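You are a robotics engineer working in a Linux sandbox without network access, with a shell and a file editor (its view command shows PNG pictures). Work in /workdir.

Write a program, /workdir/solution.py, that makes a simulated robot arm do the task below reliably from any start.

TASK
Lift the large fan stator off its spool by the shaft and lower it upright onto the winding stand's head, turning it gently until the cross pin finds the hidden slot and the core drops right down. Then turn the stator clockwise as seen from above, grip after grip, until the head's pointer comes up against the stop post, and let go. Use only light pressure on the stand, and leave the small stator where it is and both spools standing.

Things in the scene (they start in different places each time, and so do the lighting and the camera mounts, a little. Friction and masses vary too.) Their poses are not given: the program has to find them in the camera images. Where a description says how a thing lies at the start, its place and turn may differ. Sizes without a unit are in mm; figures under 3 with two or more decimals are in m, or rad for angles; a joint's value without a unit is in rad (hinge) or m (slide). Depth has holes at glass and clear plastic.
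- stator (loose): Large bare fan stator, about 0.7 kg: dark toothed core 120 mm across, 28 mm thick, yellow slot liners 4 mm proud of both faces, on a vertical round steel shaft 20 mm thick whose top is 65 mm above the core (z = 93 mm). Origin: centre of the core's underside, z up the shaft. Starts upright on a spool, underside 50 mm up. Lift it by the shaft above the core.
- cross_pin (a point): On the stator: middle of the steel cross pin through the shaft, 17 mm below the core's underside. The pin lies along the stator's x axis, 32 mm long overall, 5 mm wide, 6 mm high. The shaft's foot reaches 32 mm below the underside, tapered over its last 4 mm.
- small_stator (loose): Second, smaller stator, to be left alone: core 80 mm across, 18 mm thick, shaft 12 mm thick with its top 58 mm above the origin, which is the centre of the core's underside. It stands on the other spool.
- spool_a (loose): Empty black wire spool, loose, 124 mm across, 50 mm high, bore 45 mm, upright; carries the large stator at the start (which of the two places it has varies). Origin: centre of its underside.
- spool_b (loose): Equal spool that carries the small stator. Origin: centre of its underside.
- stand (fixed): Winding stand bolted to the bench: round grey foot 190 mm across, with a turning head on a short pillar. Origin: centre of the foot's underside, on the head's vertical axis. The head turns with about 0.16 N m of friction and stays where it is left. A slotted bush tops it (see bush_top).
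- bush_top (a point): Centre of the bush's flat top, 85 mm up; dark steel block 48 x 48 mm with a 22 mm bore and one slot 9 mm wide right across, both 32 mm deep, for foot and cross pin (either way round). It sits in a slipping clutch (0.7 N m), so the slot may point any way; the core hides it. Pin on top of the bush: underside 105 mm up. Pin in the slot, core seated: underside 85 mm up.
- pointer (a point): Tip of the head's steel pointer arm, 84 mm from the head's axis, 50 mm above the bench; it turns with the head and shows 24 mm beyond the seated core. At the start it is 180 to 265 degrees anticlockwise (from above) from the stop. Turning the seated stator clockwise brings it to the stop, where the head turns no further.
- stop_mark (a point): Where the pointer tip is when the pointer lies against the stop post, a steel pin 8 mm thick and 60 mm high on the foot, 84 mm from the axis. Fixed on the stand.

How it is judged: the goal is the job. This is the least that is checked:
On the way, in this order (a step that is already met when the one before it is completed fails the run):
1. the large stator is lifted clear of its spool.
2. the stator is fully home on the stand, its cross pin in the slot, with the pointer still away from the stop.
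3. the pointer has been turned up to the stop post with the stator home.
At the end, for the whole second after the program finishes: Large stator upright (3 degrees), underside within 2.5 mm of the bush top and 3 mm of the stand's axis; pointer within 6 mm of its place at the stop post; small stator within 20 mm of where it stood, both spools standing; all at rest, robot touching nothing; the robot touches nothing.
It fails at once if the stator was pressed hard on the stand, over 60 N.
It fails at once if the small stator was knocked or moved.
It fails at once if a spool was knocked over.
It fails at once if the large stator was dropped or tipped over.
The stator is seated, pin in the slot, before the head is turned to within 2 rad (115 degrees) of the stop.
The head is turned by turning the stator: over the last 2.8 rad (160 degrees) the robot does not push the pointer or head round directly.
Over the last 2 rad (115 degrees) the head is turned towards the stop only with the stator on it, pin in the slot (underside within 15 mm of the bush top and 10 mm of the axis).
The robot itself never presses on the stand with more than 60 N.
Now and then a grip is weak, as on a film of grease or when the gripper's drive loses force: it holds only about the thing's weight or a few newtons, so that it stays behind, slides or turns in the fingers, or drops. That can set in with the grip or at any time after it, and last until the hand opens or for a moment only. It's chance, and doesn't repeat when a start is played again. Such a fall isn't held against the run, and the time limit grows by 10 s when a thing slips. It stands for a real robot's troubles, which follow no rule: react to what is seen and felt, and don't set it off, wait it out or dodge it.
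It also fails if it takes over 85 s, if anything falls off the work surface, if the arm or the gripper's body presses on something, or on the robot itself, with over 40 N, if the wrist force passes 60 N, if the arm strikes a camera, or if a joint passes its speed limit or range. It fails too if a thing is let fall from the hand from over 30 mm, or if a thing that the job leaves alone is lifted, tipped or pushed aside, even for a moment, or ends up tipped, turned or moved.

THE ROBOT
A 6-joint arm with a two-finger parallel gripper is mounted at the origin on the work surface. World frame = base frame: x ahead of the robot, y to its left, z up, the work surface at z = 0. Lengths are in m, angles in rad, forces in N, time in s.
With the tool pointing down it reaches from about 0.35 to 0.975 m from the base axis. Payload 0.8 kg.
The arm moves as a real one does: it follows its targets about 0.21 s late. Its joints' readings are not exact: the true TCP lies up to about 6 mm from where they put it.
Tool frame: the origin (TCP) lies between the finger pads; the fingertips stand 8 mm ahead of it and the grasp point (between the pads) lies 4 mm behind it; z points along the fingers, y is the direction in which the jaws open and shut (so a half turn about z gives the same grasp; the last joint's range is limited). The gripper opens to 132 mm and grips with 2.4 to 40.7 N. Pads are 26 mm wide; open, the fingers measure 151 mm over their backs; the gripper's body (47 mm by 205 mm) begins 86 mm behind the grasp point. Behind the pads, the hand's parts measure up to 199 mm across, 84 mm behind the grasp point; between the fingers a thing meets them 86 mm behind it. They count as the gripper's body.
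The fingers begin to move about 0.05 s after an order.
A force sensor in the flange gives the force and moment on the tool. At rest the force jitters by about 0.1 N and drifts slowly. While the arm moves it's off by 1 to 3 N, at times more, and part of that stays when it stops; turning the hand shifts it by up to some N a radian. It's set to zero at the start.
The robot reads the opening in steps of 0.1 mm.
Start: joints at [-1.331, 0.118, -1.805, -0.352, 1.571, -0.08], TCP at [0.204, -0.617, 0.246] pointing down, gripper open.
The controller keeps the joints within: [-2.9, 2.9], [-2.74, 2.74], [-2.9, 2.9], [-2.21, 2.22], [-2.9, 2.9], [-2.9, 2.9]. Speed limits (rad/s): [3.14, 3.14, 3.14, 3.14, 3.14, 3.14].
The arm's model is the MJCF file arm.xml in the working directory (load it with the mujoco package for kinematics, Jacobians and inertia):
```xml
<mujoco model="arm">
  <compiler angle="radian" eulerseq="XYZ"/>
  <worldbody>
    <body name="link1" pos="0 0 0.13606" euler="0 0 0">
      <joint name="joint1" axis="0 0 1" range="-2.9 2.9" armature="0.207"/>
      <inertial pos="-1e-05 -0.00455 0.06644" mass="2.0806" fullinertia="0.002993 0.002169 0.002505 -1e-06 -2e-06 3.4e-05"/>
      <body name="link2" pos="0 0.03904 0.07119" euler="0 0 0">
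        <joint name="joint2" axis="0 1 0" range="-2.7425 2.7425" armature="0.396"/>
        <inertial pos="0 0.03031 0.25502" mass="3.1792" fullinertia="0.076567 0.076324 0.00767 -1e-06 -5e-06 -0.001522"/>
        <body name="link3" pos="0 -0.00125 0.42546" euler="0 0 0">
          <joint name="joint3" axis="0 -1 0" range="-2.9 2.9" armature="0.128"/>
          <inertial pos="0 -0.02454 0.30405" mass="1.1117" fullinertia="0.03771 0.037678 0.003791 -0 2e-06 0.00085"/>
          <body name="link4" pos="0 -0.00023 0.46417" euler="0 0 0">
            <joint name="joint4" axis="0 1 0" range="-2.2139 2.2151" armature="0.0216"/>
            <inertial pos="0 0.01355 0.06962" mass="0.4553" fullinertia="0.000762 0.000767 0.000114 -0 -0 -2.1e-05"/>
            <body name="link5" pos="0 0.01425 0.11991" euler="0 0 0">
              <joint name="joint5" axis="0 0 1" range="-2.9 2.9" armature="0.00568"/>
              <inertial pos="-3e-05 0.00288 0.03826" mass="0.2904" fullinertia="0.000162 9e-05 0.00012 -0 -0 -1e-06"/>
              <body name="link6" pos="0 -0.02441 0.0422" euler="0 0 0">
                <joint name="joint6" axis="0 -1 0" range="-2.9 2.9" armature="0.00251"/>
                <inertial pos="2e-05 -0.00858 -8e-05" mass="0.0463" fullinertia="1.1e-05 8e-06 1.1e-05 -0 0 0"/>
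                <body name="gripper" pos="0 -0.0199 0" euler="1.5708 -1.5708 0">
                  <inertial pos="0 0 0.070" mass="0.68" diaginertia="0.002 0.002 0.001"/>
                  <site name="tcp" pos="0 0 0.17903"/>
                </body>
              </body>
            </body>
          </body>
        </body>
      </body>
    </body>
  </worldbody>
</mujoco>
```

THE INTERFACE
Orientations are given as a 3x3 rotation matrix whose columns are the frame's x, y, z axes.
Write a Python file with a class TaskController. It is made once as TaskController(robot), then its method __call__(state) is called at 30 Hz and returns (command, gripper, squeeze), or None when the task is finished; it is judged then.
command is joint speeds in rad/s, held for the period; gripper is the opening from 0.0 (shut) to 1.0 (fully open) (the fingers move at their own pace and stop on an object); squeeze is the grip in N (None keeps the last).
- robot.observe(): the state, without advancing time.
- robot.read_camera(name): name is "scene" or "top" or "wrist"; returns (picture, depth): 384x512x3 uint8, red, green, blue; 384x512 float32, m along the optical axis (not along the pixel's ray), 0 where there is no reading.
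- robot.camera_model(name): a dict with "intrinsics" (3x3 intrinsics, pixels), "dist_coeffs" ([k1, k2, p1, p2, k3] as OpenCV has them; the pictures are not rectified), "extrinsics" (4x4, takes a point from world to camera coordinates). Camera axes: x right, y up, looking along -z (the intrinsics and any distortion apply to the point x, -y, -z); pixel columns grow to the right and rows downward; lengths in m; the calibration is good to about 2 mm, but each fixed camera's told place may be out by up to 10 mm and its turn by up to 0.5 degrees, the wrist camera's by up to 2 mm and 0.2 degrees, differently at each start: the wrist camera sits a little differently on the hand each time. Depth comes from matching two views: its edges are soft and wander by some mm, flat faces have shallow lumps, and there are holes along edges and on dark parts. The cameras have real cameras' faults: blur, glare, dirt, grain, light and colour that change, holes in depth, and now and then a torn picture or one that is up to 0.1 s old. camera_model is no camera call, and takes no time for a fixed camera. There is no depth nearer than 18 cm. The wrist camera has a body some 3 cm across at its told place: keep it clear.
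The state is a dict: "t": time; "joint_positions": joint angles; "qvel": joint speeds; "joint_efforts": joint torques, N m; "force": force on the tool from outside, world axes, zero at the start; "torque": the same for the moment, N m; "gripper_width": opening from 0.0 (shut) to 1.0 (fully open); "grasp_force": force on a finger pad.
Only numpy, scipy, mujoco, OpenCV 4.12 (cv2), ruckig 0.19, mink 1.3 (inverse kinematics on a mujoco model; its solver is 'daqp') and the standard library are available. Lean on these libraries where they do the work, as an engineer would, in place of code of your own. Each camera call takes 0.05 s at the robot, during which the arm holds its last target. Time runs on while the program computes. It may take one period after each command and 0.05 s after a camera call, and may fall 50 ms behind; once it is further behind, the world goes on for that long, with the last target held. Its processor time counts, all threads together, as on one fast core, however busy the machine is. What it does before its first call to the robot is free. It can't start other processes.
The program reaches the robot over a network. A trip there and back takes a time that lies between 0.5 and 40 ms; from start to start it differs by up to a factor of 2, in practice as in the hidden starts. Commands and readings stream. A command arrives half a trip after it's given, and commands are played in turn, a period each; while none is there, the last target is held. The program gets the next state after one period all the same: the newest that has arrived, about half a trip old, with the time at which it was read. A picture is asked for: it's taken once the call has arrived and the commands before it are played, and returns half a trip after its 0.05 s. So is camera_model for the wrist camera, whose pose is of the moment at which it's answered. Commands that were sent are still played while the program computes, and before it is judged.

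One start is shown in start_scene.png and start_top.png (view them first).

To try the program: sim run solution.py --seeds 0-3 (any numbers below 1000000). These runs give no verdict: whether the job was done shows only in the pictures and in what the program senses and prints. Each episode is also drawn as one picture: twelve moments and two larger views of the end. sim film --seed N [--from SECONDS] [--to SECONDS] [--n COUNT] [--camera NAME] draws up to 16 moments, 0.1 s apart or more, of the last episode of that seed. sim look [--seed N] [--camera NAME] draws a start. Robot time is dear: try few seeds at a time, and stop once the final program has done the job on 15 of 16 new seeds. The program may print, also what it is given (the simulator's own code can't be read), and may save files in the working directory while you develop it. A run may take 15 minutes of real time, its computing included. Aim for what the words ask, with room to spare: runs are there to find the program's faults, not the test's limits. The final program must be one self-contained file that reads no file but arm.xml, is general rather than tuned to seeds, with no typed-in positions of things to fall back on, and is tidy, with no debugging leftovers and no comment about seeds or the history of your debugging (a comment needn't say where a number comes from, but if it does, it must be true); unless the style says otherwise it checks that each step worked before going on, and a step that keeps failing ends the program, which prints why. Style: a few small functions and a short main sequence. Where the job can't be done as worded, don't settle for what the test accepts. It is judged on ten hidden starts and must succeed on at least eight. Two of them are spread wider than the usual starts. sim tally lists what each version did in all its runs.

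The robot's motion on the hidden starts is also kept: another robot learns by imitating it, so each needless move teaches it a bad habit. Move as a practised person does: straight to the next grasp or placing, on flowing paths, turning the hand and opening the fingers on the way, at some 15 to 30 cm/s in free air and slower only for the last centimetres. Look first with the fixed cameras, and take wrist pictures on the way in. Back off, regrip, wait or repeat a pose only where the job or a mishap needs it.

View /workdir/start_scene.png

View /workdir/start_top.png

```bash
cd /workdir; ls -la; cat arm.xml | head -5; sim --help; sim run --help; sim film --help; sim look --help; nproc; python -V; python -c "import matplotlib"
```

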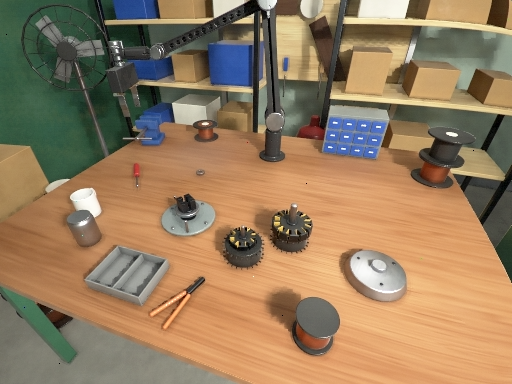

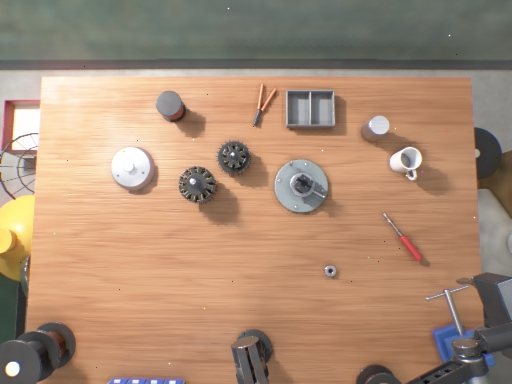

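```text
total 516
drwxr-xr-x  3 agent agent   4096 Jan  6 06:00 .
drwxr-xr-x 23 root  root    4096 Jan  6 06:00 ..
-rw-r--r--  1 agent agent   2073 Jan  1  1970 arm.xml
drwxr-xr-x  2 agent agent   4096 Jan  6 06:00 pics
-rw-r--r--  1 agent agent 294463 Jan  1  1970 start_scene.png
-rw-r--r--  1 agent agent 214741 Jan  1  1970 start_top.png
<mujoco model="arm">
  <compiler angle="radian" eulerseq="XYZ"/>
  <worldbody>
    <body name="link1" pos="0 0 0.13606" euler="0 0 0">
      <joint name="joint1" axis="0 0 1" range="-2.9 2.9" armature="0.207"/>
usage: sim [-h] {run,look,film,tally} ...

positional arguments:
  {run,look,film,tally}

options:
  -h, --help            show this help message and exit
usage: sim run [-h] [--seeds SEEDS] [--film] program

positional arguments:
  program

options:
  -h, --help     show this help message and exit
  --seeds SEEDS
  --film
usage: sim film [-h] [--seed SEED] [--from START] [--to STOP] [--n N]
                [--camera CAMERA]

options:
  -h, --help       show this help message and exit
  --seed SEED
  --from START
  --to STOP
  --n N
  --camera CAMERA
usage: sim look [-h] [--seed SEED] [--camera CAMERA]

options:
  -h, --help       show this help message and exit
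  --seed SEED
  --camera CAMERA
4
Python 3.13.15
Traceback (most recent call last):
  File "<string>", line 1, in <module>
    import matplotlib
ModuleNotFoundError: No module named 'matplotlib'
```

```bash
cd /workdir; mkdir -p dev; cat > dev/grab.py <<'E'
import pickle, numpy as np, os, glob
class TaskController:
    def __init__(s, robot):
        d={}
        d['state']=robot.observe()
        for n in ('top','scene','wrist'):
            d[n]=(robot.read_camera(n), robot.camera_model(n))
            print(n, d[n][1], robot.observe()['t'])
        print(d['state'])
        k=len(glob.glob('dev/g*.pkl'))
        pickle.dump(d,open(f'dev/g{k}_{os.getpid()}.pkl','wb'))
    def __call__(s, st): return None
E
sim run dev/grab.py --seeds 0-5; ls dev pics
```

```text
seed 0: ran (1.54 s)
  peaks (forces smoothed over 0.04 s; joint_speed as a share of its limit): {'wrist_N': 0.03, 'joint_speed': 0.0}
  printed:
    top {'intrinsics': array([[347.288,   0.   , 252.364],
           [  0.   , 346.856, 193.084],
           [  0.   ,   0.   ,   1.   ]]), 'dist_coeffs': array([-0.05518,  0.06231, -0.00017,  0.00153, -0.02112]), 'extrinsics': array([[-0.01019793, -0.99994633,  0.00182625, -0.00412574],
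           [ 0.9978305 , -0.01005752,  0.06506252, -0.52186169],
           [-0.06504066,  0.00248579,  0.99787952, -1.186368  ],
           [ 0.        ,  0.        ,  0.        ,  1.        ]])} 0.0667
    scene {'intrinsics': array([[260.848,   0.   , 240.532],
           [  0.   , 259.776, 197.212],
           [  0.   ,   0.   ,   1.   ]]), 'dist_coeffs': array([ 0.023, -0.038,  0.   ,  0.   ,  0.   ]), 'extrinsics': array([[-0.33386043,  0.94256441,  0.01046628,  0.16131158],
           [-0.5854867 , -0.21605821,  0.78136046,  0.23651792],
           [ 0.73874389,  0.25473747,  0.62399222, -1.32472311],
           [ 0.        ,  0.        ,  0.        ,  1.        ]])} 0.1417
    wrist {'intrinsics': array([[310.856,   0.   , 251.748],
           [  0.   , 310.816, 195.22 ],
           [  0.   ,   0.   ,   1.   ]]), 'dist_coeffs': array([-0.04981,  0.05189, -0.00034,  0.00079, -0.01515]), 'extrinsics': array([[-0.94927508, -0.31444499, -0.00108263, -0.02287213],
           [ 0.30511243, -0.92025753, -0.24501527, -0.59186496],
           [ 0.07604753, -0.23291721,  0.96951862, -0.5641541 ],
           [ 0.        ,  0.        ,  0.        ,  1.        ]])} 0.2333
    {'t': 0.0, 'joint_positions': array([-1.33104518,  0.11821145, -1.80553453, -0.33702471,  1.57053252,
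           -0.08009528]), 'qvel': array([ 0.0016574 , -0.00246295,  0.00343928, -0.00247237, -0.00125373,
           -0.00153708]), 'joint_efforts': array([ 7.86565398e-03, -1.91010254e+01,  1.50825536e+01, -1.78832635e+00,
           -1.60750488e-03,  3.82544529e-03]), 'force': array([0., 0., 0.]), 'torque': array([-7.47873384e-05, -1.05228174e-03,  6.36536170e-04]), 'grasp_force': 0.0, 'gripper_width': 0.9998942118784947}
seed 1: ran (1.67 s, 0.07 s of it while the program computed)
  peaks (forces smoothed over 0.04 s; joint_speed as a share of its limit): {'wrist_N': 0.03, 'joint_speed': 0.0}
  printed:
    top {'intrinsics': array([[347.288,   0.   , 252.364],
           [  0.   , 346.856, 193.084],
           [  0.   ,   0.   ,   1.   ]]), 'dist_coeffs': array([-0.05518,  0.06231, -0.00017,  0.00153, -0.02112]), 'extrinsics': array([[-0.02000832, -0.99978791, -0.00487847,  0.02010946],
           [ 0.99695776, -0.02031886,  0.07524874, -0.51266084],
           [-0.07533191, -0.00335803,  0.99715286, -1.20043955],
           [ 0.        ,  0.        ,  0.        ,  1.        ]])} 0.1417
    scene {'intrinsics': array([[260.848,   0.   , 240.532],
           [  0.   , 259.776, 197.212],
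           [  0.   ,   0.   ,   1.   ]]), 'dist_coeffs': array([ 0.023, -0.038,  0.   ,  0.   ,  0.   ]), 'extrinsics': array([[-0.29575002,  0.95522257,  0.0090428 ,  0.13566146],
           [-0.57846886, -0.18661912,  0.79406995,  0.24555475],
           [ 0.7602011 ,  0.22961523,  0.60775911, -1.30665554],
           [ 0.        ,  0.        ,  0.        ,  1.        ]])} 0.2333
    wrist {'intrinsics': array([[310.856,   0.   , 251.748],
           [  0.   , 310.816, 195.22 ],
           [  0.   ,   0.   ,   1.   ]]), 'dist_coeffs': array([-0.04981,  0.05189, -0.00034,  0.00079, -0.01515]), 'extrinsics': array([[-9.49274751e-01, -3.14446408e-01, -9.50324068e-04,
            -2.29382142e-02],
           [ 3.05091810e-01, -9.20294229e-01, -2.44903082e-01,
            -5.91936435e-01],
           [ 7.61343166e-02, -2.32770248e-01,  9.69547099e-01,
            -5.64172353e-01],
           [ 0.00000000e+00,  0.00000000e+00,  0.00000000e+00,
             1.00000000e+00]])} 0.3583
    {'t': 0.0, 'joint_positions': array([-1.33104366,  0.11821284, -1.80553665, -0.33702622,  1.57053295,
           -0.08009126]), 'qvel': array([ 0.00067132, -0.00176783,  0.0036496 , -0.00193825,  0.00149023,
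           -0.00029287]), 'joint_efforts': array([ 9.94057325e-03, -1.91135724e+01,  1.50872893e+01, -1.78690538e+00,
            8.96582196e-03,  8.90843004e-03]), 'force': array([0., 0., 0.]), 'torque': array([0.01219654, 0.00813056, 0.00459579]), 'grasp_force': 0.0, 'gripper_width': 0.9998942118784947}
seed 2: ran (1.57 s)
  peaks (forces smoothed over 0.04 s; joint_speed as a share of its limit): {'wrist_N': 0.03, 'joint_speed': 0.0}
  printed:
    top {'intrinsics': array([[347.288,   0.   , 252.364],
           [  0.   , 346.856, 193.084],
           [  0.   ,   0.   ,   1.   ]]), 'dist_coeffs': array([-0.05518,  0.06231, -0.00017,  0.00153, -0.02112]), 'extrinsics': array([[ 0.01394738, -0.99959854,  0.02466241, -0.01610612],
           [ 0.99727217,  0.01569439,  0.07212429, -0.52497266],
           [-0.0724824 ,  0.02358919,  0.99709069, -1.21073723],
           [ 0.        ,  0.        ,  0.        ,  1.        ]])} 0.0667
    scene {'intrinsics': array([[260.848,   0.   , 240.532],
           [  0.   , 259.776, 197.212],
           [  0.   ,   0.   ,   1.   ]]), 'dist_coeffs': array([ 0.023, -0.038,  0.   ,  0.   ,  0.   ]), 'extrinsics': array([[-0.33928522,  0.94055406, -0.01560795,  0.18183987],
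           [-0.58213184, -0.19690067,  0.78889331,  0.24993247],
           [ 0.73892358,  0.27674572,  0.61433195, -1.32869227],
           [ 0.        ,  0.        ,  0.        ,  1.        ]])} 0.1417
    wrist {'intrinsics': array([[310.856,   0.   , 251.748],
           [  0.   , 310.816, 195.22 ],
           [  0.   ,   0.   ,   1.   ]]), 'dist_coeffs': array([-0.04981,  0.05189, -0.00034,  0.00079, -0.01515]), 'extrinsics': array([[-0.94927946, -0.31443201, -0.00101199, -0.02290763],
           [ 0.30508534, -0.92027307, -0.24499063, -0.59188286],
           [ 0.07610159, -0.23287332,  0.96952492, -0.5641606 ],
           [ 0.        ,  0.        ,  0.        ,  1.        ]])} 0.25
    {'t': 0.0, 'joint_positions': array([-1.33104161,  0.1182129 , -1.80553567, -0.33702485,  1.57053129,
           -0.08009004]), 'qvel': array([ 0.0004935 , -0.00265813,  0.00577406, -0.00136442,  0.00079929,
           -0.0025856 ]), 'joint_efforts': array([ 7.90002718e-03, -1.91220067e+01,  1.50821797e+01, -1.78851710e+00,
           -7.39292902e-04, -6.89424627e-03]), 'force': array([0., 0., 0.]), 'torque': array([-0.00018723,  0.00177189,  0.00133617]), 'grasp_force': 0.0, 'gripper_width': 0.9998942118784947}
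seed 3: ran (1.67 s, 0.12 s of it while the program computed)
  peaks (forces smoothed over 0.04 s; joint_speed as a share of its limit): {'wrist_N': 0.03, 'joint_speed': 0.0}
  printed:
    top {'intrinsics': array([[347.288,   0.   , 252.364],
           [  0.   , 346.856, 193.084],
           [  0.   ,   0.   ,   1.   ]]), 'dist_coeffs': array([-0.05518,  0.06231, -0.00017,  0.00153, -0.02112]), 'extrinsics': array([[ 0.02356768, -0.99969828, -0.00692222,  0.0021994 ],
           [ 0.9989036 ,  0.02326766,  0.04062277, -0.49877451],
           [-0.04044944, -0.00787202,  0.99915058, -1.22630665],
           [ 0.        ,  0.        ,  0.        ,  1.        ]])} 0.1833
    scene {'intrinsics': array([[260.848,   0.   , 240.532],
           [  0.   , 259.776, 197.212],
           [  0.   ,   0.   ,   1.   ]]), 'dist_coeffs': array([ 0.023, -0.038,  0.   ,  0.   ,  0.   ]), 'extrinsics': array([[-0.32791953,  0.94467197, -0.00797812,  0.17648621],
           [-0.58605772, -0.19679732,  0.7860071 ,  0.25258721],
           [ 0.74094881,  0.26242272,  0.61816599, -1.32750425],
           [ 0.        ,  0.        ,  0.        ,  1.        ]])} 0.2583
    wrist {'intrinsics': array([[310.856,   0.   , 251.748],
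           [  0.   , 310.816, 195.22 ],
           [  0.   ,   0.   ,   1.   ]]), 'dist_coeffs': array([-0.04981,  0.05189, -0.00034,  0.00079, -0.01515]), 'extrinsics': array([[-9.49274751e-01, -3.14446408e-01, -9.50324068e-04,
            -2.29400169e-02],
           [ 3.05091810e-01, -9.20294229e-01, -2.44903082e-01,
            -5.91936952e-01],
           [ 7.61343166e-02, -2.32770248e-01,  9.69547099e-01,
            -5.64172915e-01],
           [ 0.00000000e+00,  0.00000000e+00,  0.00000000e+00,
             1.00000000e+00]])} 0.3583
    {'t': 0.0, 'joint_positions': array([-1.33104309,  0.11821262, -1.80553719, -0.33702502,  1.57053499,
           -0.08009206]), 'qvel': array([ 0.00025866, -0.00130674,  0.00502332, -0.00108056, -0.00034644,
           -0.00225073]), 'joint_efforts': array([-1.08316868e-04, -1.91361771e+01,  1.50800241e+01, -1.77778241e+00,
            3.77588274e-03, -1.37402768e-03]), 'force': array([0., 0., 0.]), 'torque': array([-0.00960166,  0.00150388,  0.00731959]), 'grasp_force': 0.0, 'gripper_width': 0.9998942118784947}
seed 4: ran (1.56 s)
  peaks (forces smoothed over 0.04 s; joint_speed as a share of its limit): {'wrist_N': 0.03, 'joint_speed': 0.0}
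  printed:
    top {'intrinsics': array([[347.288,   0.   , 252.364],
           [  0.   , 346.856, 193.084],
           [  0.   ,   0.   ,   1.   ]]), 'dist_coeffs': array([-0.05518,  0.06231, -0.00017,  0.00153, -0.02112]), 'extrinsics': array([[ 0.00940602, -0.99983199, -0.01573279,  0.0074636 ],
           [ 0.9968487 ,  0.00813631,  0.07890798, -0.51918617],
           [-0.07876672, -0.01642542,  0.99675775, -1.20014334],
           [ 0.        ,  0.        ,  0.        ,  1.        ]])} 0.0667
    scene {'intrinsics': array([[260.848,   0.   , 240.532],
           [  0.   , 259.776, 197.212],
           [  0.   ,   0.   ,   1.   ]]), 'dist_coeffs': array([ 0.023, -0.038,  0.   ,  0.   ,  0.   ]), 'extrinsics': array([[-0.31504204,  0.94905489, -0.00658293,  0.13575033],
           [-0.56656265, -0.18249872,  0.80355521,  0.21542386],
           [ 0.76141662,  0.25688331,  0.59519382, -1.34202795],
           [ 0.        ,  0.        ,  0.        ,  1.        ]])} 0.15
    wrist {'intrinsics': array([[310.856,   0.   , 251.748],
           [  0.   , 310.816, 195.22 ],
           [  0.   ,   0.   ,   1.   ]]), 'dist_coeffs': array([-0.04981,  0.05189, -0.00034,  0.00079, -0.01515]), 'extrinsics': array([[-0.94928009, -0.31442996, -0.00105906, -0.02287572],
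           [ 0.30509386, -0.92026876, -0.24499622, -0.5918769 ],
           [ 0.07605953, -0.23289314,  0.96952346, -0.56415587],
           [ 0.        ,  0.        ,  0.        ,  1.        ]])} 0.25
    {'t': 0.0, 'joint_positions': array([-1.3310433 ,  0.11821291, -1.8055361 , -0.33702381,  1.57053326,
           -0.08009217]), 'qvel': array([ 0.00078849, -0.00168154,  0.00446168, -0.00251541, -0.00072289,
           -0.00119789]), 'joint_efforts': array([ 6.23135146e-03, -1.91294307e+01,  1.50799812e+01, -1.78472267e+00,
           -9.29633881e-03, -5.23786523e-03]), 'force': array([0., 0., 0.]), 'torque': array([ 0.00170326, -0.00318566,  0.01490734]), 'grasp_force': 0.0, 'gripper_width': 0.9998942118784947}
seed 5: ran (1.6 s)
  peaks (forces smoothed over 0.04 s; joint_speed as a share of its limit): {'wrist_N': 0.03, 'joint_speed': 0.0}
  printed:
    top {'intrinsics': array([[347.288,   0.   , 252.364],
           [  0.   , 346.856, 193.084],
           [  0.   ,   0.   ,   1.   ]]), 'dist_coeffs': array([-0.05518,  0.06231, -0.00017,  0.00153, -0.02112]), 'extrinsics': array([[-0.01889495, -0.99966584,  0.01764074,  0.00274222],
           [ 0.99796584, -0.01778248,  0.06122062, -0.50700124],
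           [-0.06088647,  0.01876161,  0.99796836, -1.19762824],
           [ 0.        ,  0.        ,  0.        ,  1.        ]])} 0.0667
    scene {'intrinsics': array([[260.848,   0.   , 240.532],
           [  0.   , 259.776, 197.212],
           [  0.   ,   0.   ,   1.   ]]), 'dist_coeffs': array([ 0.023, -0.038,  0.   ,  0.   ,  0.   ]), 'extrinsics': array([[-0.34644657,  0.93792021,  0.01674669,  0.18532261],
           [-0.5704538 , -0.22481764,  0.7899617 ,  0.23048004],
           [ 0.744686  ,  0.26412631,  0.61292745, -1.32072123],
           [ 0.        ,  0.        ,  0.        ,  1.        ]])} 0.1583
    wrist {'intrinsics': array([[310.856,   0.   , 251.748],
           [  0.   , 310.816, 195.22 ],
           [  0.   ,   0.   ,   1.   ]]), 'dist_coeffs': array([-0.04981,  0.05189, -0.00034,  0.00079, -0.01515]), 'extrinsics': array([[-9.49278567e-01, -3.14435004e-01, -9.11115213e-04,
            -2.29609382e-02],
           [ 3.05065832e-01, -9.20283207e-01, -2.44976849e-01,
            -5.91891328e-01],
           [ 7.61908122e-02, -2.32829222e-01,  9.69528501e-01,
            -5.64166735e-01],
           [ 0.00000000e+00,  0.00000000e+00,  0.00000000e+00,
             1.00000000e+00]])} 0.2833
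    {'t': 0.0, 'joint_positions': array([-1.33104297,  0.11821129, -1.80553649, -0.33702734,  1.57053355,
           -0.08009408]), 'qvel': array([ 0.00133181, -0.00051428,  0.00417208, -0.00315162,  0.00037474,
           -0.0015595 ]), 'joint_efforts': array([ 7.17779367e-03, -1.91469673e+01,  1.50703975e+01, -1.78031256e+00,
           -1.18644200e-02,  4.45275831e-03]), 'force': array([0., 0., 0.]), 'torque': array([-0.01434669, -0.00504589, -0.00122397]), 'grasp_force': 0.0, 'gripper_width': 0.9998942118784947}
6 run
dev:
g0_917.pkl
g1_918.pkl
g2_920.pkl
g3_921.pkl
g4_1535.pkl
g5_1538.pkl
grab.py

pics:
```

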